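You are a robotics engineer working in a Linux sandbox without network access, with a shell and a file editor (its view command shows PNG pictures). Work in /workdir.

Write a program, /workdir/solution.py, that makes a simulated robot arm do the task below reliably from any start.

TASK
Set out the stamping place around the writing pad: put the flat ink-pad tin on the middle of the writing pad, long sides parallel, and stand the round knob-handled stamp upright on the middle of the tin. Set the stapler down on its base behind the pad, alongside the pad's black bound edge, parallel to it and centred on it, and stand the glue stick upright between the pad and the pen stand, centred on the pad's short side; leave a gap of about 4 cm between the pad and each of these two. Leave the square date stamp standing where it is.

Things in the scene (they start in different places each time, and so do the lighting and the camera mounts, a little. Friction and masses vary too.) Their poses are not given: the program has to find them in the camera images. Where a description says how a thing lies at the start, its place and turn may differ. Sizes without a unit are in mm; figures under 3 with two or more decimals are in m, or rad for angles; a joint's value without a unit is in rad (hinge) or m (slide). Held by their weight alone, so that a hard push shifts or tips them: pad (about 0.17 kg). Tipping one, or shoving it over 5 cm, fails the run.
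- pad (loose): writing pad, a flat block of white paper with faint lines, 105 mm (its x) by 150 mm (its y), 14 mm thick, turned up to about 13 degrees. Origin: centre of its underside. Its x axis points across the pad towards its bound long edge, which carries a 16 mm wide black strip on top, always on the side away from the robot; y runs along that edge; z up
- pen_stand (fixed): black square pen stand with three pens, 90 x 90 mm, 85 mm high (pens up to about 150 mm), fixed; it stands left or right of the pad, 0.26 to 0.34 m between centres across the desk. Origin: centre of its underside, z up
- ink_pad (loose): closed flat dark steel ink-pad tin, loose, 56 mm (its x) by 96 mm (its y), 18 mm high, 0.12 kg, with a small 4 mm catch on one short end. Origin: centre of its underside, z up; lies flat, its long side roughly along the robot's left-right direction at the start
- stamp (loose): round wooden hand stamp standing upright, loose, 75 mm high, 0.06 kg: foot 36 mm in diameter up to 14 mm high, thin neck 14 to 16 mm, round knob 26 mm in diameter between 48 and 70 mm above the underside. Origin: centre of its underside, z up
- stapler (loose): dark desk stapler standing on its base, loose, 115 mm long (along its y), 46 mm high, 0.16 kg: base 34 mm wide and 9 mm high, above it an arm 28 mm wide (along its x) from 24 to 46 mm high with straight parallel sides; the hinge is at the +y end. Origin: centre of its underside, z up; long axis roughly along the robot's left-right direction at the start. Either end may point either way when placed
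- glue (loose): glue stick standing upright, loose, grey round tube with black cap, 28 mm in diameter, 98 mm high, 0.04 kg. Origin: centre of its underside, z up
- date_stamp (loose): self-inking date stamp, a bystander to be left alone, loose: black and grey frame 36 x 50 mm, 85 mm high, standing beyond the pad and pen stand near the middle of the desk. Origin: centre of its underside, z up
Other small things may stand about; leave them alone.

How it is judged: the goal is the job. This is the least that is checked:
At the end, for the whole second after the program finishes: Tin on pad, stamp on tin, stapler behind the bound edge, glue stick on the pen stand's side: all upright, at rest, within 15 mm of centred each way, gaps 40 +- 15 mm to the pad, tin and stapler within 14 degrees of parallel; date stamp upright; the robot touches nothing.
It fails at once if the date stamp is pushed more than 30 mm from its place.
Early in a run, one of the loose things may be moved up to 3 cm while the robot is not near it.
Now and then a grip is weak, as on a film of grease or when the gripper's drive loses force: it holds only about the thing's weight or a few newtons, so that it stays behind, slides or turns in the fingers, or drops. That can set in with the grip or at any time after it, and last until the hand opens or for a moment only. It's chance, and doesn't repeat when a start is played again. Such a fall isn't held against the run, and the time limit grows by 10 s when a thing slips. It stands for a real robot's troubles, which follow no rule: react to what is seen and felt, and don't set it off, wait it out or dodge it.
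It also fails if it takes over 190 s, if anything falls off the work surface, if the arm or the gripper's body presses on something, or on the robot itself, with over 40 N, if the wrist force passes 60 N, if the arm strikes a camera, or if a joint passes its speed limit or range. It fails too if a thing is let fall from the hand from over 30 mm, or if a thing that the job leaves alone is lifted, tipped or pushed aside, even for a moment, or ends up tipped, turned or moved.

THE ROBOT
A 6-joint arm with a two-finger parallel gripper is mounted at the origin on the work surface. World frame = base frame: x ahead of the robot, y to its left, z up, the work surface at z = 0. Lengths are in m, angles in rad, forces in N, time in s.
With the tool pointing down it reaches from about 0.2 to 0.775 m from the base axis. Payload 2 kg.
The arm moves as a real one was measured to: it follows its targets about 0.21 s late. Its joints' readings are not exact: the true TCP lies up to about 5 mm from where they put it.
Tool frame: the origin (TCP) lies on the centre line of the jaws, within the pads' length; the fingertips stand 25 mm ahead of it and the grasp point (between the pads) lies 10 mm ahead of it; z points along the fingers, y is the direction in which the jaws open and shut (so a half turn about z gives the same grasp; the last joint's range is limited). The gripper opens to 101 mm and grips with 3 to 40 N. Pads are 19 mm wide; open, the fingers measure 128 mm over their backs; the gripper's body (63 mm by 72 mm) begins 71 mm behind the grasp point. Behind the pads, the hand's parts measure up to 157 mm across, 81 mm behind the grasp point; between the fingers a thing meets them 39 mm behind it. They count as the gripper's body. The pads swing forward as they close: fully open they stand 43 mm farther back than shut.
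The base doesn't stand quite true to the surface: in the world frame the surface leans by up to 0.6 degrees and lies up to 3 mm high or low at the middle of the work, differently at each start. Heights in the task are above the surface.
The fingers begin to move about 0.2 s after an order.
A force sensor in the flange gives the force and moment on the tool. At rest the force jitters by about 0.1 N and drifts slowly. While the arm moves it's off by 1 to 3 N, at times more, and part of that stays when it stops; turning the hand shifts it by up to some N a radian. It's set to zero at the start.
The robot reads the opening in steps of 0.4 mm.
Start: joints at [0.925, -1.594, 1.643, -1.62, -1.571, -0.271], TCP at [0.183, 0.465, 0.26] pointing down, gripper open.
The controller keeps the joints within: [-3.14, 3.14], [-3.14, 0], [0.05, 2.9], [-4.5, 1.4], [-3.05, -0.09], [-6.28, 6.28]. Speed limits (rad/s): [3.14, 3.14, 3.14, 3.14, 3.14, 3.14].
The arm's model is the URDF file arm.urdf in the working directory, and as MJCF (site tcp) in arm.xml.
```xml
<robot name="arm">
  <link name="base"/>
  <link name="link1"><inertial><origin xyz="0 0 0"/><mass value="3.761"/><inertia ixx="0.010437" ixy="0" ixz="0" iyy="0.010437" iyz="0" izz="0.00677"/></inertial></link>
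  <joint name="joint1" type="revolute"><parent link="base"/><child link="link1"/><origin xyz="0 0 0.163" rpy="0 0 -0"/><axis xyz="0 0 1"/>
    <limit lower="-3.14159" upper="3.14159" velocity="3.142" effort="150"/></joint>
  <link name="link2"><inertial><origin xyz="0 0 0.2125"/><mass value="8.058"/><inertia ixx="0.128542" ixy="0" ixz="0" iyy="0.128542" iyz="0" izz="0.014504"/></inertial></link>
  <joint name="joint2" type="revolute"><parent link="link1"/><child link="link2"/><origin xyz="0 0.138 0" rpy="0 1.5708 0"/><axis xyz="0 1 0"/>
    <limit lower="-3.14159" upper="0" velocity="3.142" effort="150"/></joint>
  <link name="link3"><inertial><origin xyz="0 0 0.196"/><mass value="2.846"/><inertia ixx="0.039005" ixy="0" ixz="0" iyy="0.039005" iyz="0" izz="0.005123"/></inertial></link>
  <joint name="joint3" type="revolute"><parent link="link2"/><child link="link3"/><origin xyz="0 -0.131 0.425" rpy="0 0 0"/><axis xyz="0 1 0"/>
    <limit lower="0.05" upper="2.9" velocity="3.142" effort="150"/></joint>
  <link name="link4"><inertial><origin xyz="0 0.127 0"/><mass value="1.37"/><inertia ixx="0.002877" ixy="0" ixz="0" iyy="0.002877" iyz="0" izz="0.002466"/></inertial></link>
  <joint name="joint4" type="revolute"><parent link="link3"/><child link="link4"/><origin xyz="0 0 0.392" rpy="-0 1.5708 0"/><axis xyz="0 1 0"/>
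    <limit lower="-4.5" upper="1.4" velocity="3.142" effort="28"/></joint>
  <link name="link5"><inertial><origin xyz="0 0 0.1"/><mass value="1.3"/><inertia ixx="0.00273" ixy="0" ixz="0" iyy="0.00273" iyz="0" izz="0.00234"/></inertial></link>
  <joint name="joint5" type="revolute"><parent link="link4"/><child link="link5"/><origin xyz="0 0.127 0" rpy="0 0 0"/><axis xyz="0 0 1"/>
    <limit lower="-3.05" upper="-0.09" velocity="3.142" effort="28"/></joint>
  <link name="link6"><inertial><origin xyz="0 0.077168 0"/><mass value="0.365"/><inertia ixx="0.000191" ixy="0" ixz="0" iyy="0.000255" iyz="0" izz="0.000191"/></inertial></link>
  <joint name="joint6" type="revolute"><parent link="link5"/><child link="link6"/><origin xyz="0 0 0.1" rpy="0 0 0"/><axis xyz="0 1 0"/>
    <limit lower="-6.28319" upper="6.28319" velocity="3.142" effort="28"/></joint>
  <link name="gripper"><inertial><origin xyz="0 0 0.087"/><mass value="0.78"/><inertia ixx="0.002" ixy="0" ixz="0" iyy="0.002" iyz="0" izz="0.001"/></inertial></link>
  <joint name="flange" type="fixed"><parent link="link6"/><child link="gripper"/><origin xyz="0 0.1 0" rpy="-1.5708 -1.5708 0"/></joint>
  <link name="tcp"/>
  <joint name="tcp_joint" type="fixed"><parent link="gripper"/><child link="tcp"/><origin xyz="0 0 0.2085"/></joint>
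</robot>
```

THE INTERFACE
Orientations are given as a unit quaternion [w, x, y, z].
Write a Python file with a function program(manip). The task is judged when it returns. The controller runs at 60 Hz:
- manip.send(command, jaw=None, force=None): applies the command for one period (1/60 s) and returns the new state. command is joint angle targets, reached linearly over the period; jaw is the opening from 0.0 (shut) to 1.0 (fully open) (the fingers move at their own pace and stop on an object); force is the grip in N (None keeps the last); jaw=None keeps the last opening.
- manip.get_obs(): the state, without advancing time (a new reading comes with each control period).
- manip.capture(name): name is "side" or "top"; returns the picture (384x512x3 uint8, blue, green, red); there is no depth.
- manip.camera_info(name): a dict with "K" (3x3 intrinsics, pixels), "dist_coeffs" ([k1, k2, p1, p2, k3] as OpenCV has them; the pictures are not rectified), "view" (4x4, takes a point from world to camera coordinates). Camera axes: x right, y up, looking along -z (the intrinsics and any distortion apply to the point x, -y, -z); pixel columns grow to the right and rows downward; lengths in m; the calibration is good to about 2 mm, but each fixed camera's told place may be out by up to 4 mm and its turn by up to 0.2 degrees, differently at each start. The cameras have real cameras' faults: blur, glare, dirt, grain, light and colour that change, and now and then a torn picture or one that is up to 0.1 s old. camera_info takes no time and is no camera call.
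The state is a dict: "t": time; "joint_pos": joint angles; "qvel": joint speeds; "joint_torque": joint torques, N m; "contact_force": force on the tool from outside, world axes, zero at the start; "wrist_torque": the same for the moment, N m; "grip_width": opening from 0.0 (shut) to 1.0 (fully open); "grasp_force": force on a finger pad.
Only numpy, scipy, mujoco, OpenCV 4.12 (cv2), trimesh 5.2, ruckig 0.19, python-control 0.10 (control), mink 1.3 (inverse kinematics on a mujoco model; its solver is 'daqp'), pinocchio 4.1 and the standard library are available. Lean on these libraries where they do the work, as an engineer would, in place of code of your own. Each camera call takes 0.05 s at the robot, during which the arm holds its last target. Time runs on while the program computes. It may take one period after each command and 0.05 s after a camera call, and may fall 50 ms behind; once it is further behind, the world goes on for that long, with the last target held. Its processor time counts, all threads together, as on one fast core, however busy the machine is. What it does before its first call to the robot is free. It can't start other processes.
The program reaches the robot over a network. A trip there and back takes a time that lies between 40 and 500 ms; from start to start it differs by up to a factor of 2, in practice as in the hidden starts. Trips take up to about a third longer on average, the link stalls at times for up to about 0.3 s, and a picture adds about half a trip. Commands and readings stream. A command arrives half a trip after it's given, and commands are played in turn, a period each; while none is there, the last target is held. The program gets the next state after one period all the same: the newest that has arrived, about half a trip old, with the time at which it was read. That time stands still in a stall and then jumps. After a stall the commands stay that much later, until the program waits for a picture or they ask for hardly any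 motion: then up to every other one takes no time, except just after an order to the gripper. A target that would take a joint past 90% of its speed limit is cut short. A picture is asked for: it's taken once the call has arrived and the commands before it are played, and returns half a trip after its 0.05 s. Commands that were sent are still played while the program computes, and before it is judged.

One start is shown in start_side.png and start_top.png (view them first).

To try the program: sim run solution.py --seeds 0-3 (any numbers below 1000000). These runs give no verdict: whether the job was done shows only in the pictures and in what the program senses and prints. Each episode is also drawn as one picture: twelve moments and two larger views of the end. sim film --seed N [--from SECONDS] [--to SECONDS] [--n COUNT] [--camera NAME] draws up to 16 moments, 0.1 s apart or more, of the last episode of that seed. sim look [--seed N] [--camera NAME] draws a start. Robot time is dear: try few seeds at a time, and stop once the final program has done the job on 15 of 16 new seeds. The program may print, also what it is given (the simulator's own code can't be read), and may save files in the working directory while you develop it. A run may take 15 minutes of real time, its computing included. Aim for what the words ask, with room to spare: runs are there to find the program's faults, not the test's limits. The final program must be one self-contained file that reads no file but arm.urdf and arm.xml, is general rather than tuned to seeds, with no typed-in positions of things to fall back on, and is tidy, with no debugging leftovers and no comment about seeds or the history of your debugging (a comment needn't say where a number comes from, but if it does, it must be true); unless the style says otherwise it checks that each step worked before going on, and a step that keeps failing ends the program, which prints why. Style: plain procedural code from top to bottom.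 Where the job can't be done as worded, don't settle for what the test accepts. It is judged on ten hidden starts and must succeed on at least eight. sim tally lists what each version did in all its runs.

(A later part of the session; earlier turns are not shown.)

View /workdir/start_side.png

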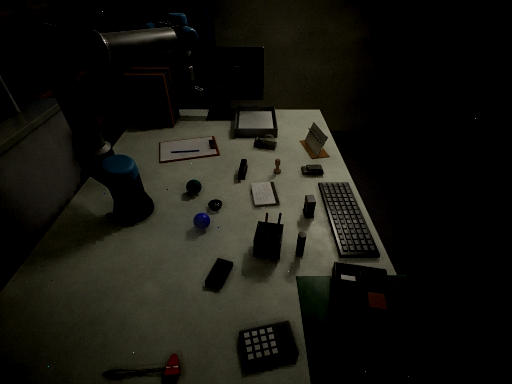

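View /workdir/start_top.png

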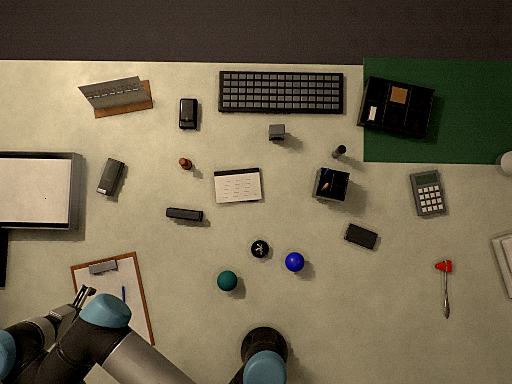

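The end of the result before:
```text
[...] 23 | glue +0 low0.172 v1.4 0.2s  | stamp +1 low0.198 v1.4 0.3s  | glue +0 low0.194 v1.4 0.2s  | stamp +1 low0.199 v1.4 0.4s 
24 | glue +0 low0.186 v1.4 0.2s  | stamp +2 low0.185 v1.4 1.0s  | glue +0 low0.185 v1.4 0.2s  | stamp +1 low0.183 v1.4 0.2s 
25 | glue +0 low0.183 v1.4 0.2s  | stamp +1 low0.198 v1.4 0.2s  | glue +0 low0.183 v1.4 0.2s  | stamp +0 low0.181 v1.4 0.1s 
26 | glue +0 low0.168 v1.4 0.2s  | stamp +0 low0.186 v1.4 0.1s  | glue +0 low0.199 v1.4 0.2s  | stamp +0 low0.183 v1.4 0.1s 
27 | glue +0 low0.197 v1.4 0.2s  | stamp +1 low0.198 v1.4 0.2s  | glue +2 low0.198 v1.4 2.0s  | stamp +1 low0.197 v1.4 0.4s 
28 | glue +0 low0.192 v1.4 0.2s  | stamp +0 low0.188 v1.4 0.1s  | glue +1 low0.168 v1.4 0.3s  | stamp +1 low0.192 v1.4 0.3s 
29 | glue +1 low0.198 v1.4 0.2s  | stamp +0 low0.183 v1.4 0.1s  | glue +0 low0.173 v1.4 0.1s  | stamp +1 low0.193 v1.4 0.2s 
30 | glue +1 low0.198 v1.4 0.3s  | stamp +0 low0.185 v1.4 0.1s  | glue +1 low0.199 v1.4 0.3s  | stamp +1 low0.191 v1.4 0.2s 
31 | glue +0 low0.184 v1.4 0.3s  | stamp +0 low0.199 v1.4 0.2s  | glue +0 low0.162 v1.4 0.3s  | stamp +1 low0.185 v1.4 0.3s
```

```bash
cd /workdir; wc -l solution.py; awk 'length>120{print FILENAME": "FNR}' solution.py; sed -n '/^# -* planning/,$p' solution.py
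```

```bash
cd /workdir; sed -n '1,/^# -* planning/p' solution.py
```

```text
1060 solution.py
solution.py: 246
solution.py: 656
# ---------------------------------------------------------------- planning

GAP = 0.04
GRIP_WIDTH = {"ink_pad": 0.056, "stapler": 0.028, "glue": 0.028, "stamp": 0.026}
OPEN_WIDTH = {"ink_pad": 0.086, "stapler": 0.062, "glue": 0.064, "stamp": 0.062}
GRIP_HEIGHT = {"ink_pad": 0.018, "stapler": 0.035, "glue": 0.076, "stamp": 0.059}
CARRY_SPEED = {"ink_pad": 0.2, "stapler": 0.2, "glue": 0.14, "stamp": 0.17}
RELEASE = 0.014             # how much the jaws open to let go
TIP_GAP = 0.003             # between fingertips and desk when a flat or lying thing is gripped
CARRY_HEIGHT = 0.045        # enough that a thing which stays behind comes free of the fingers
MAX_TILT = np.radians(62)   # of the hand, when it stands a lying thing up
PEN_HEIGHT = 0.155
CLUTTER_HEIGHT = 0.07       # assumed for whatever else shows on the desk
CELL, MAP_CELLS = 0.004, 500


def target_of(name, things):
    """The thing as it is to stand."""
    pad, tin = things["pad"], things["ink_pad"]
    x_axis, y_axis = rot("z", pad["yaw"])[:2, :2].T
    side = np.sign((things["pen_stand"]["xy"] - pad["xy"]) @ y_axis)
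    xy, floor = {"ink_pad": (pad["xy"], 0.014),
                 "stamp": (tin["xy"], 0.032),
                 "stapler": (pad["xy"] + x_axis * (0.0525 + GAP + 0.017), 0.0),
                 "glue": (pad["xy"] + side * y_axis * (0.075 + GAP + 0.014), 0.0)}[name]
    return make_thing(name, xy, pad["yaw"], floor)


def room_between(thing, other):
    hull = cv2.convexHull(corners_of(other)[:, :2].astype(np.float32))
    points = apply(pose_of(thing), SHAPES[thing["name"]]["points"])
    return -max(cv2.pointPolygonTest(hull, (x, y), True) for x, y, _ in points)


def give_way(target, things):
    """The target, shifted as little as will do where the date stamp stands in or next to it."""
    best, most, axes = None, -np.inf, rot("z", target["yaw"])[:2, :2]
    for shift in sorted(offsets(0.009, 0.003), key=np.linalg.norm):
        option = dict(target, xy=target["xy"] + axes @ shift)
        room = room_between(option, things["date_stamp"])
        if room > most:
            best, most = option, room
        if most > 0.009:
            break
    return best


def in_place(name, things, tolerance):
    thing, target = things[name], target_of(name, things)
    axes = rot("z", target["yaw"])[:2, :2]
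    error, yielded = ((other["xy"] - target["xy"]) @ axes for other in (thing, give_way(target, things)))
    askew = name not in ROUND and abs(np.sin(thing["yaw"] - target["yaw"])) > 12 * tolerance
    return not thing["lying"] and not askew and np.all(np.abs(error) < tolerance + 0.7 * np.abs(yielded))


def cells(points):
    return np.clip(np.rint(points[..., :2] / CELL) + MAP_CELLS // 2, 0, MAP_CELLS - 1).astype(np.int32)


def widen(heights, margin):
    return cv2.dilate(heights, cv2.getStructuringElement(cv2.MORPH_ELLIPSE, (2 * round(margin / CELL) + 1,) * 2))


def clutter_map(view, things):
    """Heights for the dark patches of the top view that are none of the known things."""
    level = view["level"].min(axis=2)
    dark = cv2.morphologyEx(level, cv2.MORPH_BLACKHAT, np.ones((61, 61))) > 0.55
    dark = (dark * view["free"]).astype(np.uint8)
    known = np.zeros_like(dark)
    for thing in things.values():
        cv2.fillConvexPoly(known, cv2.convexHull(np.rint(project(view["camera"], corners_of(thing))).astype(np.int32)), 1)
    dark = cv2.morphologyEx(dark & ~cv2.dilate(known, np.ones((11, 11))), cv2.MORPH_OPEN, np.ones((4, 4)))
    _, labels, stats, _ = cv2.connectedComponentsWithStats(dark)
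    beside = np.unique(labels[cv2.dilate(known, np.ones((17, 17))) > 0])
    dark[np.isin(labels, beside[stats[beside, cv2.CC_STAT_AREA] < 700])] = 0        # their shadows
    ys, xs = (np.mgrid[:MAP_CELLS, :MAP_CELLS] - MAP_CELLS // 2) * CELL
    ground = np.dstack([xs, ys, np.full_like(xs, CLUTTER_HEIGHT / 2)])
    return CLUTTER_HEIGHT * (sample(dark, project(view["camera"], ground)) > 0).astype(np.float32)


def height_maps(things, clutter):
    """What to keep above: the known things closely, all things closely, and all with room to spare."""
    heights = np.zeros((MAP_CELLS, MAP_CELLS), np.float32)
    for thing in sorted(things, key=lambda thing: corners_of(thing)[:, 2].max() + (thing["name"] == "pen_stand")):
        corners = corners_of(thing)
        top = PEN_HEIGHT if thing["name"] == "pen_stand" else corners[:, 2].max()
        cv2.fillConvexPoly(heights, cv2.convexHull(cells(corners)), float(top))
    everything = np.maximum(heights, clutter)
    return widen(heights, 0.004), widen(everything, 0.004), widen(everything, 0.016)


def hand_points(opening, gripped):
    """Points on the hand's underside, about the middle of the pads as they stand on the thing."""
    def patch(xs, ys, z):
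        return [(x, s * y, z) for x in xs for y in ys for s in (-1, 1)]

    tip, half = 0.015 + swing(gripped) - swing(opening), opening / 2
    points = patch((-0.0095, 0.0095), (half, half + 0.0135), tip)
    points += patch((-0.015, 0, 0.015), (half, half + 0.014, half + 0.028), tip - 0.033)
    for z, radius in ((-0.071, 0.032), (-0.11, 0.034), (-0.16, 0.045), (-0.23, 0.06), (-0.32, 0.07)):
        points += patch((-radius, -radius / 2, 0, radius / 2, radius), (0, 0.02, 0.04), z + swing(gripped))
    return np.array(points)


def shortfall(heights, poses, points):
    """How far each of the points would have to rise at each pose to be above the height map."""
    world = points @ np.swapaxes(poses[..., :3, :3], -1, -2) + poses[..., None, :3, 3]
    index = cells(world)
    return heights[index[..., 1], index[..., 0]] - world[..., 2]


def grips(thing, unsure):
    """Hand poses that grip the thing, each with a cost."""
    name, pose = thing["name"], pose_of(thing)
    centre = apply(pose, np.array([0, 0, GRIP_HEIGHT[name]]))
    if thing["lying"]:
        heading = rot("z", thing["yaw"])
        for lean, cost in ((45, 0), (30, 0.5), (60, 0.5), (15, 1), (0, 1), (-25, 1)):
            rotation = heading @ rot("y", np.radians(lean)) @ rot("z", np.pi / 2) @ DOWN
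            lowest = (hand_points(GRIP_WIDTH[name], GRIP_WIDTH[name]) @ rotation[2]).min()
            for half_turn in (0, np.pi):
                yield frame(rotation @ rot("z", half_turn), [*centre[:2], thing["floor"] + TIP_GAP - lowest]), cost
    elif name in ROUND:
        for yaw in np.radians(range(-105, 106, 15)):
            rotation = rot("z", yaw) @ DOWN
            yield frame(rotation, centre), np.sqrt(rotation[:2, 0] @ unsure @ rotation[:2, 0]) / 0.003
    else:
        for shift, half_turn in itertools.product(np.linspace(-0.036, 0.036, 9), (0, np.pi)):
            yield frame(rot("z", thing["yaw"] + half_turn) @ DOWN, centre + shift * pose[:3, 1]), (shift / 0.012) ** 2


def tcp_pose(robot, name, hand):
    """The TCP pose to command so that the pads close on the thing at a pose seen by the cameras."""
    position = hand[:3, 3] - hand[:3, 2] * (0.010 - swing(GRIP_WIDTH[name])) - [*robot["offset"], -robot["desk"]]
    return frame(hand[:3, :3], position)


def reachable(poses, heights):
    """Whether the arm gets through the poses in turn, well within its range and with its wrist clear."""
    q = facing(poses[0])
    for pose in poses:
        q = inverse(pose, q)
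        if q is None or not (0.3 < q[2] < 2.6 and -3.3 < q[3] < -0.3 and -2.75 < q[4] < -0.4 and abs(q[5]) < 6):
            return False
        wrist = np.vstack([np.linspace(a, b, 8) - [0, 0, radius] for a, b, radius in arm_capsules(q, 0)[3:6]])
        if np.hypot(*wrist[:, :2].T).min() < 0.2 or shortfall(heights, np.eye(4), wrist).max() > 0:
            return False
    return True


def free_spots(name, things, clutter):
    """The thing as it would be, standing or lying as now, on a few open parts of the desk nearby."""
    thing = things[name]
    taken = height_maps([*things.values(), *(target_of(job, things) for job in JOBS)], clutter)[2]
    room = cv2.distanceTransform((taken == 0).astype(np.uint8), cv2.DIST_L2, 5) * CELL
    spots = offsets(0.66, 0.02)
    spots = spots[(spots[:, 0] > 0.3) & (np.abs(np.linalg.norm(spots, axis=1) - 0.54) < 0.11)]
    worth = np.minimum(room[tuple(cells(spots).T[::-1])], 0.08) - 0.06 * np.linalg.norm(spots - thing["xy"], axis=1)
    for _ in range(3):
        xy = spots[np.argmax(worth)]
        worth[np.linalg.norm(spots - xy, axis=1) < 0.1] = -np.inf
        if thing["lying"]:
            for side in (-1, 1):
                yield make_thing(name, xy, np.arctan2(xy[1], xy[0]) + side * np.pi / 2, lying=True)
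        else:
            yield make_thing(name, xy, thing["yaw"])


def routes(pick, place, load, heights):
    """Level routes for the load as hand poses (start, end, bend); short, low ones over bare desk first."""
    span, step = np.linalg.norm((place - pick)[:2, 3]), abs(place[2, 3] - pick[2, 3])
    start, end = (at_height(hand, max(pick[2, 3], place[2, 3])) for hand in (pick, place))
    found = []
    for shift in offsets(0.4, 0.05):
        if np.linalg.norm(shift) > span:
            continue
        bend = frame(start[:3, :3], (start + end)[:3, 3] / 2 + [*shift, 0])
        poses = along(start, end, np.linspace(0, 1, 45), bend[:3, 3])
        radii = np.linalg.norm(poses[:, :2, 3], axis=1)
        if shift.any() and (radii.min() < min(0.33, *radii[[0, -1]]) or radii.max() > max(0.74, *radii[[0, -1]])):
            continue
        lift = max(CARRY_HEIGHT - step / 2, shortfall(heights, poses, load).max() + 0.02)
        over_things = span * np.mean(heights[tuple(cells(poses[:, :3, 3]).T[::-1])] > 0)
        found.append((lift + 0.1 * np.linalg.norm(shift) + 0.15 * over_things, lift, bend))
    return [[raised(hand, lift) for hand in (start, end, bend)] for _, lift, bend in sorted(found, key=lambda f: f[0])]


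def plan_job(robot, target, things, clutter):
    """Hand poses to pick a thing up and to set it down at a target. None if there is no room for that."""
    name = target["name"]
    thing, width, others = things[name], GRIP_WIDTH[name], others_than(name, things)
    room = room_between(target, things["date_stamp"])
    if room < 0 or any(room_between(target, other) < 0.008 for other in others
                       if other["name"] in JOBS and (name, other["name"]) != ("stamp", "ink_pad")):
        return None
    known, close, roomy = height_maps(others, clutter)
    by_touch = name == "ink_pad" or thing["lying"]

    def crowding(hand, opening, allowance=0.0):
        points = np.vstack([hand_points(opening, width), hand_points(width, width)])
        if shortfall(known, hand, points).max() > allowance:
            return np.inf
        return np.sum(shortfall(close, hand, points) > 0) + 0.4 * np.sum(shortfall(roomy, hand, points) > 0)

    yaws = [0] if target["lying"] else np.radians(range(0, 360, 15 if name in ROUND else 180))
    landings = [pose_of(dict(target, yaw=target["yaw"] + yaw)) for yaw in yaws]
    options = []
    for pick, cost in grips(thing, robot["unsure"]):
        doubt = np.sqrt(pick[:2, 1] @ robot["unsure"] @ pick[:2, 1])
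        narrow = min(OPEN_WIDTH[name], width + 0.010 + 4 * doubt)
        crowded, opening = min((crowding(pick, opening, 0.013 * by_touch) + extra, opening)
                               for opening, extra in ((OPEN_WIDTH[name], 0), (narrow, 1)))
        in_hand = np.linalg.inv(pick) @ pose_of(thing)
        for landing in landings:
            place = landing @ np.linalg.inv(in_hand)
            if -place[2, 2] < np.cos(MAX_TILT):
                continue
            turning = 0.4 * turn_between(pick, DOWN) ** 2 + 0.3 * turn_between(pick, place) ** 2
            total = cost + crowded + turning + crowding(place, width + RELEASE)
            if total < np.inf:
                options.append((total, pick, place, in_hand, opening))

    # Close to the date stamp, the thing comes down farther off and is brought in from the side.
    away = target["xy"] - things["date_stamp"]["xy"]
    step_back = frame(np.eye(3), [*(away / np.linalg.norm(away) * np.clip(0.03 - room, 0, 0.022)), 0])
    for_wrist, tested = widen(close, 0.06), {}

    def in_reach(hand):
        if hand.tobytes() not in tested:
            pose = tcp_pose(robot, name, hand)
            tested[hand.tobytes()] = reachable([pose, at_height(pose, TRAVEL_HEIGHT)], for_wrist)
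        return tested[hand.tobytes()]

    for cost, pick, place, in_hand, opening in sorted(options, key=lambda option: option[0]):
        if not (in_reach(pick) and in_reach(place)):
            continue
        entry = step_back @ place
        load = np.vstack([hand_points(width, width), apply(in_hand, SHAPES[name]["points"][::3])])
        for route in routes(pick, entry, load, roomy)[:6]:
            start, end, bend = (tcp_pose(robot, name, hand) for hand in route)
            if reachable(along(start, end, np.linspace(0, 1, 9), bend[:3, 3]), for_wrist):
                open_hand = hand_points(opening, width)
                return {"name": name, "target": target, "cost": cost, "lying": thing["lying"], "by_touch": by_touch,
                        "pick": pick, "route": route, "entry": entry, "place": place, "opening": opening,
                        "hover": corners_of(thing)[:, 2].max() + 0.025 - apply(pick, open_hand)[:, 2].min(),
                        "tips_down": shortfall(known, pick, open_hand).max()}
    return None


# ---------------------------------------------------------------- the job

MAX_TRIES = 5
LAST_START = 170            # a job begun later would not be finished in time
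TIME_PER_SLIP = 10


def hover(robot, job):
    """Bring the open hand to just above the thing. The fingers are left soft, so that they yield."""
    pose = tcp_pose(robot, job["name"], job["pick"])
    above = at_height(pose, TRAVEL_HEIGHT)
    send(robot, robot["q"], job["opening"], SOFT_FORCE)
    move_joints(robot, inverse(above, facing(above)))
    move(robot, raised(pose, job["hover"]), 0.25)


def pick_up(robot, job):
    """Go down and grip. Returns how much higher than planned the hand took hold, or None."""
    name, opening = job["name"], job["opening"]
    pose, higher = tcp_pose(robot, name, job["pick"]), 0.0
    margin = 0.010 if robot["desk_known"] else 0.012

    def fingers_free():
        return robot["state"]["grasp_force"] < 2

    move(robot, raised(pose, job["tips_down"] + margin) if job["by_touch"] else pose, 0.06, go_on=fingers_free)
    settle(robot)
    if not fingers_free():
        return None
    if job["by_touch"]:
        closing = (swing(opening) - swing(GRIP_WIDTH[name])) * -pose[2, 2]
        if not touch_down(robot, 2 * margin + job["tips_down"] + closing + TIP_GAP):
            return None
        higher = forward(robot["q"])[2, 3] + closing + TIP_GAP - pose[2, 3]
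        move(robot, raised(pose, higher), 0.1)
        hold(robot, 0.15)
    for _ in range(2):
        set_jaws(robot, 0.0)
        hold(robot, 0.3)
        if abs(opening_of(robot) - GRIP_WIDTH[name]) > 0.007:
            return None
        if robot["state"]["grasp_force"] > GRIP_FORCE / 3:
            if job["by_touch"] and not robot["desk_known"]:
                robot["desk"], robot["desk_known"], higher = higher, True, 0.0
            return higher
        print(f"the grip on the {name} is weak")
        set_jaws(robot, opening)
    return None


def carry_and_set_down(robot, job, higher):
    """Returns whether the thing stayed in the hand until it stood."""
    name = job["name"]

    def held():
        return opening_of(robot) > GRIP_WIDTH[name] / 2

    start, end, bend = (raised(tcp_pose(robot, name, hand), max(higher, 0)) for hand in job["route"])
    if not move(robot, start, 0.12, go_on=held):
        return False
    settle(robot)
    if not (held() and move(robot, end, CARRY_SPEED[name], bend[:3, 3], held)):
        return False
    free_force = settle(robot)
    margin = 0.003 + 0.011 * np.linalg.norm((end - start)[:2, 3]) + (0.006 if job["lying"] else 0)
    for hand, speed in ((job["entry"], 0.06), (job["place"], 0.03)):
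        if not (held() and move(robot, raised(tcp_pose(robot, name, hand), margin + higher), speed, go_on=held)):
            return False
    if settle(robot) - free_force < 7:        # or else the thing hung low and already stands
        touch_down(robot, 2 * margin + abs(higher) + 0.006)
    return held()


def learn_offset(robot, job, placed):
    """Refine where the cameras see the hand from where the thing came to stand.

    The jaws centre the thing, so the offset shows along them; across them it cancels between
    picking and placing, as far as the hand wasn't turned.
    """
    miss = placed["xy"] - job["target"]["xy"]
    if job["lying"] or placed["lying"] or np.linalg.norm(miss) > 0.016:
        return
    shows = np.eye(2) - np.outer(job["place"][:2, 0], job["pick"][:2, 0])
    unsure = robot["unsure"]
    gain = unsure @ shows.T @ np.linalg.inv(shows @ unsure @ shows.T + 0.002 ** 2 * np.eye(2))
    robot["offset"] = robot["offset"] + gain @ miss
    robot["unsure"] = unsure - gain @ shows @ unsure + 0.001 ** 2 * np.eye(2)


def as_planned(name, things, views):
    """Whether the thing to be gripped is seen in its place, and no other is seen to have left its own."""
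    for other in MOVABLE:
        thing, rest = things[other], others_than(other, things)
        there = fit(thing, views, rest, 0.003, 0.001)
        if other == name and (there["sight"] < 0.2 or there["match"] < MIN_MATCH):
            return False
        if other == name or (there["sight"] > 0.4 and there["match"] < 0.85 * thing["match"]):
            best = fit(thing, views, rest, 0.034, 0.002, (-10, -5, 0, 5, 10))
            better_by = 0.0 if other == name else 0.12
            if np.linalg.norm(best["xy"] - thing["xy"]) > 0.007 and best["match"] > there["match"] + better_by:
                return False
    return True


def plan_aside(robot, name, things, clutter, then=None):
    """A plan to put a thing on a free spot; if then is given, one from where it can go on to there."""
    for spot in free_spots(name, things, clutter):
        if then is None or plan_job(robot, then, {**things, name: spot}, clutter):
            job = plan_job(robot, spot, things, clutter)
            if job is not None:
                return job
    return None


def make_room(robot, target, things, clutter):
    """A plan to lay a fallen thing where it can be stood up, or else to clear away what is in the way."""
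    name = target["name"]

    def relay(scene):
        return plan_aside(robot, name, scene, clutter, then=target) if things[name]["lying"] else None

    job = relay(things)
    for other in ("stamp", "glue", "stapler"):
        if job is None and other != name:
            rest = {key: thing for key, thing in things.items() if key != other}
            if plan_job(robot, target, rest, clutter) or relay(rest):
                job = plan_aside(robot, other, things, clutter)
    return job


def next_job(robot, things, clutter, waiting, tries):
    """Plan for the first waiting thing that has room, or the least crowded, or else make room."""
    names = [name for name in waiting if tries[name] < MAX_TRIES and not (name == "stamp" and "ink_pad" in waiting)]
    if things["stapler"]["lying"] and "stapler" in names:
        print("the stapler lies on its side, and this hand can't right it")
        names.remove("stapler")
    names.sort(key=lambda name: (not things[name]["lying"], tries[name]))
    targets = {name: give_way(target_of(name, things), things) for name in names}
    jobs = []
    for name in names:
        job = plan_job(robot, targets[name], things, clutter)
        if job is not None:
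            jobs.append(job)
            if job["cost"] < 5 or job["lying"]:
                return job
    if jobs:
        return min(jobs, key=lambda job: job["cost"])
    for name in names:
        job = make_room(robot, targets[name], things, clutter)
        if job is not None and tries[job["name"]] < MAX_TRIES:
            print(f"setting the {job['name']} aside to get at the {name}")
            return job
    raise RuntimeError(f"no room, reach or tries left for: {', '.join(waiting)}")


def set_out(robot):
    for _ in range(3):
        views = look(robot, 3)
        things = survey(views)
        if len(things) == len(SHAPES):
            break
    else:
        raise RuntimeError(f"can't make out the {next(name for name in SHAPES if name not in things)}")
    first_view = views["top"]
    clutter = clutter_map(first_view, things)
    tries, done, doubted, last_start = dict.fromkeys(JOBS, 0), [], set(), LAST_START

    while True:
        # A thing once accepted gets a wider tolerance, so that noise doesn't reopen its job.
        done = [name for name in JOBS if in_place(name, things, 0.010 if name in done else 0.006)]
        waiting = [name for name in JOBS if name not in done]
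        if not waiting:
            break
        if robot["state"]["t"] > last_start:
            raise RuntimeError(f"no time left for: {', '.join(waiting)}")
        # Small corrections come last, except for the tin, which has to be right before the stamp goes on.
        pressing = [name for name in waiting if name == "ink_pad" or not in_place(name, things, 0.012)]
        job = next_job(robot, things, clutter, pressing or waiting, tries)
        name, placed = job["name"], False

        hover(robot, job)
        if name not in doubted and not as_planned(name, things, look(robot, 1)):
            print(f"something may have moved; looking again before gripping the {name}")
            doubted.add(name)
        else:
            doubted.discard(name)
            tries[name] += 1
            higher = pick_up(robot, job)
            if higher is None:
                print(f"no proper grip on the {name}")
                set_jaws(robot, job["opening"])
            elif carry_and_set_down(robot, job, higher):
                set_jaws(robot, min(opening_of(robot) + RELEASE, FULL_OPENING))
                things[name], placed = dict(job["target"], match=things[name]["match"]), True
            else:
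                print(f"the {name} slipped out of the hand")
                things[name] = dict(things[name], xy=forward(robot["q"])[:2, 3])
                last_start += TIME_PER_SLIP

        park(robot)
        for radius in (0.3, 1.5, 1.5):
            missing = track(things, look(robot, 2), first_view, radius)
            if not missing:
                break
        else:
            raise RuntimeError(f"lost sight of: {', '.join(missing)}")
        if placed:
            learn_offset(robot, job, things[name])

    print("all four things are in place")
    target = target_of("stapler", things)
    yielded = np.linalg.norm(give_way(target, things)["xy"] - target["xy"])
    if yielded > 0:
        print(f"the stapler was aimed {1000 * yielded:.0f} mm off its place to keep clear of the date stamp")


def program(manip):
    state = manip.get_obs()
    robot = {"manip": manip, "state": state, "q": np.array(state["joint_pos"]),
             "cameras": {name: make_camera(manip.camera_info(name)) for name in ("top", "side")},
             "offset": np.zeros(2), "unsure": 0.005 ** 2 * np.eye(2), "desk": 0.0, "desk_known": False}
    try:
        set_out(robot)
    except RuntimeError as reason:
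        print(f"stopped: {reason}")
    hold(robot, 0.3)
```

```text
"""Set out the stamping place around the writing pad.

The things are found by matching the edges of their 3-D models in both cameras. Then, until all
is in place: choose a thing, grip it, carry it low along a clear route, set it down by touch,
and look again. A thing that slipped is searched for and taken up again, also from lying down.
"""
import itertools

import cv2
import mink
import mujoco
import numpy as np
import ruckig
import trimesh
from scipy.spatial.transform import Rotation

cv2.setNumThreads(1)

# ---------------------------------------------------------------- the things

def box(width, length, z0, z1, x=0.0):
    """Corners of a box; sizes in mm."""
    return np.array(list(itertools.product(
        (x - width / 2, x + width / 2), (-length / 2, length / 2), (z0, z1)))) / 1000


def lathe(*rings):
    """Corners of a round body through (radius, height) rings; sizes in mm."""
    angles = np.arange(16) * np.pi / 8
    return np.array([(r * np.cos(a), r * np.sin(a), z) for r, z in rings for a in angles]) / 1000


def make_shape(*parts):
    """Points along the edges of convex parts, with their faces' normals and the parts' planes."""
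    columns, planes = [], []
    for corners in parts:
        mesh = trimesh.convex.convex_hull(corners)
        offsets = np.sum(mesh.face_normals * mesh.triangles_center, axis=1)
        planes.append(np.unique(np.c_[mesh.face_normals, -offsets].round(6), axis=0))
        for faces, ends, angle in zip(mesh.face_adjacency, mesh.face_adjacency_edges,
                                      mesh.face_adjacency_angles):
            if angle < 0.01:
                continue
            a, b = mesh.vertices[ends]
            count = int(np.ceil(np.linalg.norm(b - a) / 0.006))
            for s in (np.arange(count) + 0.5) / count:
                columns.append((a + s * (b - a), (b - a) / count, *mesh.face_normals[faces], angle > 1.0))
    shape = dict(zip(("points", "steps", "normal_a", "normal_b", "sharp"), map(np.array, zip(*columns))))
    shape.update(planes=planes, corners=np.vstack(parts), parts=parts)
    return shape


SHAPES = {
    "pad": make_shape(box(89, 150, 0, 14, x=-8), box(16, 150, 0, 14.5, x=44.5)),
    "pen_stand": make_shape(box(90, 90, 0, 85)),
    "date_stamp": make_shape(box(36, 50, 0, 85)),
    "ink_pad": make_shape(box(56, 96, 0, 18)),
    "stapler": make_shape(box(34, 115, 0, 9), box(28, 110, 24, 46)),
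    "glue": make_shape(lathe((14, 0), (14, 69)), lathe((14, 69), (14, 98))),
    "stamp": make_shape(lathe((18, 0), (18, 14)), lathe((8, 14), (7, 46)),
                        lathe((9, 44), (13, 50), (13, 69), (8, 75))),
}
JOBS = ("ink_pad", "stapler", "glue", "stamp")
MOVABLE = ("pad", "date_stamp", *JOBS)
ROUND = ("glue", "stamp")
LYING_ROLL = {"glue": np.pi / 2, "stamp": np.radians(95), "stapler": np.radians(94)}
START_TURN = {"pad": 16, "pen_stand": 45, "date_stamp": 90, "ink_pad": 48, "stapler": 48, "glue": 0, "stamp": 0}
REACH = (0.22, 0.80)
MIN_MATCH = 0.36


def rot(axis, angle):
    return cv2.Rodrigues(np.eye(3)["xyz".index(axis)] * angle)[0]


def frame(rotation, position):
    matrix = np.eye(4)
    matrix[:3, :3], matrix[:3, 3] = rotation, position
    return matrix


def apply(matrix, points):
    return points @ matrix[:3, :3].T + matrix[:3, 3]


def make_thing(name, xy, yaw=0.0, floor=0.0, lying=False):
    """A thing at rest at height floor, with its middle over xy. Lying, its top points along yaw."""
    return {"name": name, "xy": np.array(xy, float), "yaw": yaw, "floor": floor, "lying": lying, "match": 0.0}


def pose_of(thing):
    corners = SHAPES[thing["name"]]["corners"]
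    rotation = rot("y", LYING_ROLL[thing["name"]]) if thing["lying"] else np.eye(3)
    rotation = rot("z", thing["yaw"]) @ rotation
    middle = rotation[:2, 2] * corners[:, 2].max() / 2
    return frame(rotation, [*(thing["xy"] - middle), thing["floor"] - (corners @ rotation[2]).min()])


def corners_of(thing):
    return apply(pose_of(thing), SHAPES[thing["name"]]["corners"])


# ---------------------------------------------------------------- pictures

ZOOM = 2


def make_camera(info):
    """A pinhole model for the enlarged, undistorted picture."""
    intrinsics = np.array([[ZOOM, 0, (ZOOM - 1) / 2], [0, ZOOM, (ZOOM - 1) / 2], [0, 0, 1]]) @ info["K"]
    maps = cv2.initUndistortRectifyMap(info["K"], info["dist_coeffs"], None, intrinsics,
                                       (512 * ZOOM, 384 * ZOOM), cv2.CV_16SC2)
    return {"P": intrinsics @ np.diag([1, -1, -1]) @ info["view"][:3], "maps": maps,
            "eye": np.linalg.inv(info["view"])[:3, 3], "focal": intrinsics[0, 0], "shift": np.zeros(2)}


def project(camera, points):
    h = points @ camera["P"][:, :3].T + camera["P"][:, 3]
    return h[..., :2] / h[..., 2:] + camera["shift"]


def back_project(camera, pixel, z):
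    ray = np.linalg.solve(camera["P"][:, :3], [*(pixel - camera["shift"]), 1])
    return (camera["eye"] + ray * (z - camera["eye"][2]) / ray[2])[:2]


def make_view(camera, pictures, arm):
    """Edge directions (as doubled angles, of strength up to 1) and the pixels the arm leaves free."""
    picture = np.median(pictures, axis=0) if len(pictures) > 2 else np.mean(pictures, axis=0)
    picture = picture.astype(np.float32)
    level = np.log(picture + np.float32(0.2 * np.percentile(picture[::4, ::4], 75) + 4))
    level = cv2.GaussianBlur(cv2.remap(level, *camera["maps"], cv2.INTER_LINEAR), (0, 0), 0.8)
    gx, gy = cv2.Sobel(level, -1, 1, 0, scale=ZOOM / 8), cv2.Sobel(level, -1, 0, 1, scale=ZOOM / 8)
    xx, xy, yy = (cv2.transform(product, np.ones((1, 3)) / 3) for product in (gx * gx, gx * gy, gy * gy))
    free = np.ones(xx.shape, np.uint8)
    for a, b, radius in arm:
        ends = np.rint(project(camera, np.array([a, b]))).astype(int)
        depth = min(camera["P"][2] @ [*a, 1], camera["P"][2] @ [*b, 1])
        cv2.line(free, ends[0], ends[1], 0, int(2 * radius * camera["focal"] / depth))
    energy = xx + yy
    gain = free / ((np.sqrt(energy) + 1e-4) * np.sqrt(energy + 0.15 ** 2))
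    edges = cv2.merge([(xx - yy) * gain, 2 * xy * gain])
    return {"camera": camera, "edges": edges, "free": free, "level": level}


def sample(image, pixels):
    return cv2.remap(image, np.atleast_3d(pixels).astype(np.float32), None, cv2.INTER_LINEAR)


def crosses(thing, points, rays):
    """Which of the rays from the points pass through the thing."""
    inverse = np.linalg.inv(pose_of(thing))
    start, rays = apply(inverse, points), rays @ inverse[:3, :3].T
    hidden = np.zeros(len(points), bool)
    for planes in SHAPES[thing["name"]]["planes"]:
        rate = rays @ planes[:, :3].T + 1e-12
        crossing = -(start @ planes[:, :3].T + planes[:, 3] + 0.0004) / rate
        hidden |= np.where(rate < 0, crossing, 0).max(1).clip(0) < np.where(rate > 0, crossing, 1).min(1)
    return hidden


def outline(thing, view, others=()):
    """The edge points of a thing that show in a view, their weights and weighted directions."""
    shape, pose, camera = SHAPES[thing["name"]], pose_of(thing), view["camera"]
    sight = apply(np.linalg.inv(pose), camera["eye"]) - shape["points"]
    facing = sum(np.sum(shape[key] * sight, axis=1) > 0 for key in ("normal_a", "normal_b"))
    keep = (facing == 1) | ((facing == 2) & shape["sharp"])
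    points, steps = apply(pose, shape["points"][keep]), shape["steps"][keep] @ pose[:3, :3].T
    along = project(camera, points + steps) - project(camera, points)
    rays = camera["eye"] - points
    inner = (facing[keep] == 2) | crosses(thing, points, -rays)
    weights = np.where(inner, 0.3, 1.0) * np.linalg.norm(along, axis=1)
    for other in (thing, *others):
        if np.linalg.norm(other["xy"] - thing["xy"]) < 0.3:
            weights = weights * ~crosses(other, points, rays)
    angle = 2 * np.arctan2(along[:, 1], along[:, 0])
    keep = weights > 0
    return points[keep], weights[keep], -(weights * [np.cos(angle), np.sin(angle)]).T[keep]


def offsets(span, step):
    count = int(round(span / step))
    axis = np.arange(-count, count + 1) * step
    return np.stack(np.meshgrid(axis, axis), axis=-1).reshape(-1, 2)


def edge_match(view, pixels, weights, directions):
    """Mean edge strength along each of several placements of an outline, and the share in sight."""
    if len(weights) == 0:
        return np.zeros(len(pixels)), np.zeros(len(pixels))
    total = weights.sum()
    return (np.einsum("pnk,nk->p", sample(view["edges"], pixels), directions) / total,
            sample(view["free"], pixels) @ weights / total)


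VIEW_WEIGHT = {"top": 0.65, "side": 0.35}


def fit(thing, views, others, span, step, turns=(0,)):
    """The best matching pose on a grid of shifts and turns (in degrees) about the given one."""
    shifts = offsets(span, step)
    moves = np.c_[shifts, np.zeros(len(shifts))][:, None]
    if thing["name"] in ROUND and not thing["lying"]:
        turns = (0,)
    outlines = {name: outline(thing, view, others) for name, view in views.items()}
    centre, best = np.array([*thing["xy"], 0]), None
    for turn in np.radians(turns):
        strength = sight = 0
        for name, (points, weights, directions) in outlines.items():
            points = (points - centre) @ rot("z", turn).T + centre
            found, seen = edge_match(views[name], project(views[name]["camera"], points + moves), weights, directions)
            strength, sight = strength + VIEW_WEIGHT[name] * found, sight + VIEW_WEIGHT[name] * seen
        match = strength / np.maximum(sight, 0.3)
        k = np.argmax(match)
        if best is None or match[k] > best["match"]:
            best = dict(thing, xy=thing["xy"] + shifts[k], yaw=thing["yaw"] + turn, match=match[k], sight=sight[k])
    return best


def polish(thing, views, others):
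    thing = fit(thing, views, others, 0.006, 0.002, (-5, -2.5, 0, 2.5, 5))
    return fit(thing, views, others, 0.0015, 0.00075, (-1.6, -0.8, 0, 0.8, 1.6))


def candidates(thing, view, tiles, yaws, count):
    """Likely poses of a thing in the top view, from its outline slid over each tile of the desk."""
    camera, found = view["camera"], []
    height = corners_of(thing)[:, 2].mean()
    edges = cv2.pyrDown(view["edges"])
    margin, slide = 34, 22
    edges = cv2.copyMakeBorder(edges, *[margin + slide] * 4, cv2.BORDER_CONSTANT)
    for tile in tiles:
        anchor = np.rint(project(camera, np.array([*tile, height])) / 2).astype(int)
        window = edges[anchor[1]:anchor[1] + 2 * (margin + slide), anchor[0]:anchor[0] + 2 * (margin + slide)]
        scores = []
        for yaw in yaws:
            points, weights, directions = outline(dict(thing, xy=tile, yaw=yaw), view)
            cells = np.rint(project(camera, points) / 2).astype(int) - anchor + margin
            template = np.zeros((2 * margin, 2 * margin, 2), np.float32)
            np.add.at(template, (cells[:, 1], cells[:, 0]), directions / weights.sum())
            scores.append(cv2.matchTemplate(window, template, cv2.TM_CCORR))
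        top = np.max(scores, axis=0)
        for row, col in np.argwhere((top == cv2.dilate(top, np.ones((5, 5)))) & (top > 0.12)):
            xy = back_project(camera, 2 * (anchor + [col - slide, row - slide]), height)
            if REACH[0] < np.linalg.norm(xy) < REACH[1]:
                found.append(dict(thing, xy=xy, yaw=yaws[np.argmax([s[row, col] for s in scores])], match=top[row, col]))
    chosen = []
    for candidate in sorted(found, key=lambda c: -c["match"]):
        if len(chosen) < count and all(np.linalg.norm(candidate["xy"] - c["xy"]) > 0.012 for c in chosen):
            chosen.append(candidate)
    return chosen


def desk_tiles():
    tiles = offsets(0.78, 0.13) + [0.03, 0]
    return tiles[(tiles[:, 0] > 0.25) & (np.linalg.norm(tiles, axis=1) < REACH[1] + 0.03)]


def covers(thing, xy, margin=0.0):
    hull = cv2.convexHull(corners_of(thing)[:, :2].astype(np.float32))
    return cv2.pointPolygonTest(hull, tuple(map(float, xy)), True) > -margin


def align_side_camera(views, things, span):
    """Shift the side camera's picture so that it agrees with the top camera about the things."""
    view = views["side"]
    shifts, total = offsets(span, 0.5), 0
    for thing in things:
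        points, weights, directions = outline(thing, view, [t for t in things if t is not thing])
        total = total + edge_match(view, project(view["camera"], points) + shifts[:, None], weights, directions)[0]
    view["camera"]["shift"] += shifts[np.argmax(total)]


def merit(thing, view):
    """The match, marked down where the surroundings are so full of edges that anything would match."""
    pixels = project(view["camera"], corners_of(thing))
    corner = np.rint(pixels.mean(axis=0)).astype(int) - 64
    body = np.ones((128, 128), np.uint8)
    cv2.fillConvexPoly(body, cv2.convexHull(np.rint(pixels - corner).astype(np.int32)), 0)
    distance = cv2.distanceTransform(body, cv2.DIST_L2, 3)
    band = np.argwhere((distance > 4) & (distance < 11))[:, ::-1] + corner
    return thing["match"] * thing["sight"] - 0.7 * np.linalg.norm(sample(view["edges"], band[None]), axis=2).mean()


def plausible(find, things):
    """Whether a find at the start fits what the task says about the layout."""
    if any(covers(other, find["xy"], 0.012) or covers(find, other["xy"]) for other in things.values()):
        return False
    if find["name"] == "pad":
        return 0.22 < abs(find["xy"][1] - things["pen_stand"]["xy"][1]) < 0.38
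    if find["name"] == "date_stamp":
        return find["xy"][0] > things["pad"]["xy"][0] and abs(find["xy"][1]) < 0.2
    return True


def survey(views):
    """Find the things at the start; one that doesn't show well enough is left out."""
    things, used = {}, {"top": views["top"]}
    for group in (("pen_stand",), ("pad",), ("date_stamp",), JOBS):
        finds = []
        for name in group:
            yaws = np.radians(np.linspace(-START_TURN[name], START_TURN[name], START_TURN[name] // 4 + 1))
            rough = candidates(make_thing(name, (0, 0)), views["top"], desk_tiles(), yaws, 40)
            finds += [polish(find, used, things.values()) for find in [f for f in rough if plausible(f, things)][:12]]
        for find in sorted(finds, key=lambda find: -merit(find, views["top"])):
            if find["name"] not in things and find["match"] > MIN_MATCH and plausible(find, things):
                things[find["name"]] = find
        if any(name not in things for name in group):
            break
        align_side_camera(views, list(things.values()), 7 if len(used) == 1 else 2)
        used = views
    return things


def others_than(name, things):
    return [thing for thing in things.values() if thing["name"] != name]


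def on_its_floor(thing, things):
    """The thing at the height of what lies under its middle."""
    supports = {"pad": JOBS, "ink_pad": ("stapler", *ROUND)}
    heights = [corners_of(things[below])[:, 2].max() for below, above in supports.items()
               if thing["name"] in above and covers(things[below], thing["xy"])]
    return dict(thing, floor=max(heights, default=0.0))


def with_cap_as_top(glue, view):
    """A lying glue stick's outline is the same both ways round; the darker end is its top."""
    axis = apply(pose_of(glue), np.outer(np.linspace(0.006, 0.092, 18), [0, 0, 1]))
    across = np.outer([-0.007, 0, 0.007], pose_of(glue)[:3, 1])
    level = sample(view["level"], project(view["camera"], axis[:, None] + across)).mean(axis=(1, 2))
    return dict(glue, yaw=glue["yaw"] + np.pi * (level[-5:].mean() > level[:5].mean()))


def without(view, things):
    """The view with the edges of these things wiped out."""
    keep = np.ones_like(view["free"])
    for thing in things:
        for pixel in np.rint(project(view["camera"], outline(thing, view, things)[0])).astype(int):
            cv2.circle(keep, pixel, 2, 0, -1)
    return dict(view, edges=view["edges"] * keep[..., None], free=view["free"] * keep)


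def search(thing, views, things, first_view, radius):
    """Places around the given one where the thing may be, standing or lying, and nothing was at first."""
    name, others, finds = thing["name"], others_than(thing["name"], things), []
    views = {key: without(view, others) for key, view in views.items()}
    tiles = [tile for tile in desk_tiles() if np.linalg.norm(tile - thing["xy"]) < radius]
    for lying in (False, True) if name in LYING_ROLL else (False,):
        if name in ROUND and not lying:
            yaws = [0.0]
        else:
            yaws = np.radians(np.arange(0, 360 if lying and name != "glue" else 180, 9))
        for find in candidates(make_thing(name, (0, 0), lying=lying), views["top"], tiles, yaws, 16):
            find = polish(fit(on_its_floor(find, things), views, others, 0.009, 0.003), views, others)
            now, before = (fit(find, {"top": view}, (), 0.001, 0.001)["match"] for view in (views["top"], first_view))
            if before < 0.75 * now and find["sight"] > 0.55:
                finds.append(find)
    return finds


def follow(thing, views, others):
    """Fit a thing that is still about where it was, or has been pushed a little."""
    near = polish(thing, views, others)
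    if near["match"] > 0.85 * thing["match"]:
        return near
    pushed = polish(fit(thing, views, others, 0.036, 0.003, range(-18, 19, 6)), views, others)
    return pushed if pushed["match"] > near["match"] + 0.03 else near


def track(things, views, first_view, radius):
    """Bring the things' poses up to date. Returns the names of those that are not to be seen."""
    missing = []
    for name in MOVABLE:
        before, others = things[name], others_than(name, things)
        thing = follow(on_its_floor(before, things), views, others)
        if name in JOBS and thing["match"] < 0.8 * before["match"]:
            finds = search(before, views, things, first_view, radius)
            thing = max([thing, *finds], key=lambda find: find["match"] + 0.05 * (find is thing))
        if name == "glue" and thing["lying"]:
            thing = with_cap_as_top(thing, views["top"])
        if thing["match"] > MIN_MATCH * (1.0 if name in JOBS else 0.6):
            things[name] = thing
        else:
            missing.append(name)
    return missing


# ---------------------------------------------------------------- the arm

PERIOD = 1 / 60
FULL_OPENING = 0.101
GRIP_FORCE = 13.0           # a held thing that is pressed down slides in the fingers before the wrist is overloaded
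SOFT_FORCE = 3.0
TRAVEL_HEIGHT = 0.22        # of the TCP; the hand then clears the pens
DOWN = np.array([[0, 1, 0], [1, 0, 0], [0, 0, -1.0]])       # tool down, jaws along x

MODEL = mujoco.MjModel.from_xml_path("arm.xml")
ARM = mink.Configuration(MODEL)
TCP_TASK = mink.FrameTask("tcp", "site", position_cost=1.0, orientation_cost=0.3)
ARM_LIMITS = [mink.ConfigurationLimit(MODEL)]


def forward(q):
    ARM.update(q)
    return ARM.get_transform_frame_to_world("tcp", "site").as_matrix()


def inverse(pose, q):
    """Joint angles for a TCP pose, on the same branch as q. None if it is out of reach."""
    ARM.update(q)
    TCP_TASK.set_target(mink.SE3.from_matrix(pose))
    for _ in range(80):
        if np.abs(TCP_TASK.compute_error(ARM)).max() < 1e-5:
            return ARM.q
        step = mink.solve_ik(ARM, [TCP_TASK], 1.0, "daqp", damping=1e-6, limits=ARM_LIMITS)
        ARM.integrate_inplace(step * min(1, 0.25 / (np.abs(step).max() + 1e-12)), 1.0)
    return None


def facing(pose):
    """A tool-down posture turned towards a pose, to start the inverse kinematics from."""
    bearing = np.arctan2(pose[1, 3], pose[0, 3]) - 0.25
    return np.array([bearing, -1.5, 1.8, -1.87, -np.pi / 2, bearing - np.pi / 2])


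def arm_capsules(q, opening):
    """The arm as capsules (end, end, radius), to leave it out of the pictures."""
    tcp = forward(q)
    joints = [ARM.data.body(name).xpos.copy() for name in ("link2", "link3", "link4", "link5", "link6", "gripper")]
    elbow = joints[1] + 0.131 * ARM.data.body("link2").xmat.reshape(3, 3)[:, 1]
    chain = [joints[0], elbow, *joints[1:], apply(tcp, np.array([0, 0, -0.09]))]
    capsules = list(zip(chain, chain[1:], (0.07, 0.07, 0.055, 0.06, 0.06, 0.055, 0.042)))
    for side in (-1, 1):
        back = swing(opening)
        finger = apply(tcp, np.array([[0, side * 0.025, -0.07], [0, side * (opening / 2 + 0.015), -0.02 - back],
                                      [0, side * (opening / 2 + 0.007), 0.018 - back]]))
        capsules += [(finger[0], finger[1], 0.022), (finger[1], finger[2], 0.015)]
    return capsules


def swing(opening):
    """How far the pads stand behind their shut position; they ride on 55 mm parallelogram links."""
    return 0.055 * (np.sqrt(1 - 0.058 ** 2) - np.sqrt(1 - (0.058 + opening / 0.11) ** 2))


def profile(length, speed, acceleration):
    """The share of a smooth rest-to-rest move that is done after each control period."""
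    request, trajectory = ruckig.InputParameter(1), ruckig.Trajectory(1)
    request.target_position = [length + 1e-6]
    request.max_velocity, request.max_acceleration, request.max_jerk = [speed], [acceleration], [8 * acceleration]
    ruckig.Ruckig(1).calculate(request, trajectory)
    times = np.arange(PERIOD, trajectory.duration + PERIOD, PERIOD)
    return [min(1.0, trajectory.at_time(min(t, trajectory.duration))[0][0] / (length + 1e-6)) for t in times]


def send(robot, q, opening=None, force=GRIP_FORCE):
    if q is None:
        raise RuntimeError("a point of the path is out of reach")
    robot["q"] = q
    if opening is None:
        robot["state"] = robot["manip"].send(q)
    else:
        robot["state"] = robot["manip"].send(q, jaw=opening / FULL_OPENING, force=force)


def hold(robot, seconds):
    """Keep still for a time. Returns the mean upward force on the tool."""
    forces = []
    for _ in range(round(seconds / PERIOD)):
        send(robot, robot["q"])
        forces.append(robot["state"]["contact_force"][2])
    return np.mean(forces)


def settle(robot):
    """Wait for the arm to catch up with its target. Returns the upward force on the tool at rest."""
    for _ in range(40):
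        hold(robot, 0.05)
        if np.abs(robot["state"]["joint_pos"] - robot["q"]).max() < 0.001:
            break
    return hold(robot, 0.1)


def opening_of(robot):
    return robot["state"]["grip_width"] * FULL_OPENING


def set_jaws(robot, opening):
    """Move the fingers and wait until they are there or rest on something."""
    send(robot, robot["q"], opening)
    for _ in range(60):
        before = opening_of(robot), robot["state"]["t"]
        hold(robot, 0.05)
        stopped = opening_of(robot) == before[0] and robot["state"]["t"] > before[1]
        if abs(opening_of(robot) - opening) < 0.002 or (opening == 0 and stopped and robot["state"]["grasp_force"] > 1):
            break


def move_joints(robot, goal):
    if goal is None:
        raise RuntimeError("a pose is out of reach")
    start = robot["q"]
    for share in profile(np.abs(goal - start).max(), 1.4, 3.0):
        send(robot, start + share * (goal - start))


def along(start, goal, shares, bend=None):
    """Poses between two poses; the way bends towards the point bend if there is one."""
    s = np.asarray(shares)[:, None]
    bend = (start[:3, 3] + goal[:3, 3]) / 2 if bend is None else bend
    turn = Rotation.from_matrix(goal[:3, :3] @ start[:3, :3].T).as_rotvec()
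    poses = np.tile(np.eye(4), (len(s), 1, 1))
    poses[:, :3, :3] = Rotation.from_rotvec(s * turn).as_matrix() @ start[:3, :3]
    poses[:, :3, 3] = (1 - s) ** 2 * start[:3, 3] + 2 * s * (1 - s) * bend + s ** 2 * goal[:3, 3]
    return poses


def turn_between(a, b):
    return np.arccos(np.clip((np.trace(a[:3, :3].T @ b[:3, :3]) - 1) / 2, -1, 1))


def move(robot, goal, speed, bend=None, go_on=lambda: True):
    """Move the TCP to a pose. Stops early and returns False if go_on does."""
    start = forward(robot["q"])
    grid = np.linspace(0, 1, 41)
    steps = np.linalg.norm(np.diff(along(start, goal, grid, bend)[:, :3, 3], axis=0), axis=1)
    distance = np.r_[0, np.cumsum(np.maximum(steps, turn_between(start, goal) * speed / 0.9 / 40) + 1e-9)]
    shares = np.interp(profile(distance[-1], speed, 3 * speed), distance / distance[-1], grid)
    for pose in along(start, goal, shares, bend):
        send(robot, inverse(pose, robot["q"]))
        if not go_on():
            return False
    return True


def raised(pose, height):
    return frame(pose[:3, :3], pose[:3, 3] + [0, 0, height])


def at_height(pose, z):
    return raised(pose, z - pose[2, 3])


def touch_down(robot, depth):
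    """Creep down until the tool meets something, at most by depth. Returns whether it did.

    Arm and desk are stiff and the readings come late, so the target is never allowed more than
    a millimetre ahead of the reported position: that bounds the force whatever the link does.
    """
    rest_force, start = settle(robot), forward(robot["q"])
    reported = forward(robot["state"]["joint_pos"])[2, 3]
    drop, deadline = 0.0, robot["state"]["t"] + 4 + depth / 0.001
    while drop < depth and robot["state"]["t"] < deadline:
        done = reported - forward(robot["state"]["joint_pos"])[2, 3]
        if robot["state"]["contact_force"][2] - rest_force > 4:
            send(robot, inverse(raised(start, -done), robot["q"]))
            return True
        drop = max(drop, min(drop + 0.003 * PERIOD, done + 0.0011))
        send(robot, inverse(raised(start, -drop), robot["q"]))
    return False


def rise(robot):
    pose = forward(robot["q"])
    if pose[2, 3] < TRAVEL_HEIGHT:
        move(robot, at_height(pose, TRAVEL_HEIGHT), 0.3)


def park(robot):
    """Draw the hand back towards the base, out of both cameras' way."""
    rise(robot)
    x, y = forward(robot["q"])[:2, 3]
    bearing = np.copysign(max(abs(np.arctan2(y, x)), 0.75), y)
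    pose = frame(rot("z", bearing / 2) @ DOWN, [0.3 * np.cos(bearing), 0.3 * np.sin(bearing), TRAVEL_HEIGHT + 0.02])
    move_joints(robot, inverse(pose, facing(pose)))


def look(robot, count):
    hold(robot, 0.3)
    arm = arm_capsules(robot["q"], opening_of(robot))
    return {name: make_view(camera, [robot["manip"].capture(name) for _ in range(count)], arm)
            for name, camera in robot["cameras"].items()}


# ---------------------------------------------------------------- planning
```

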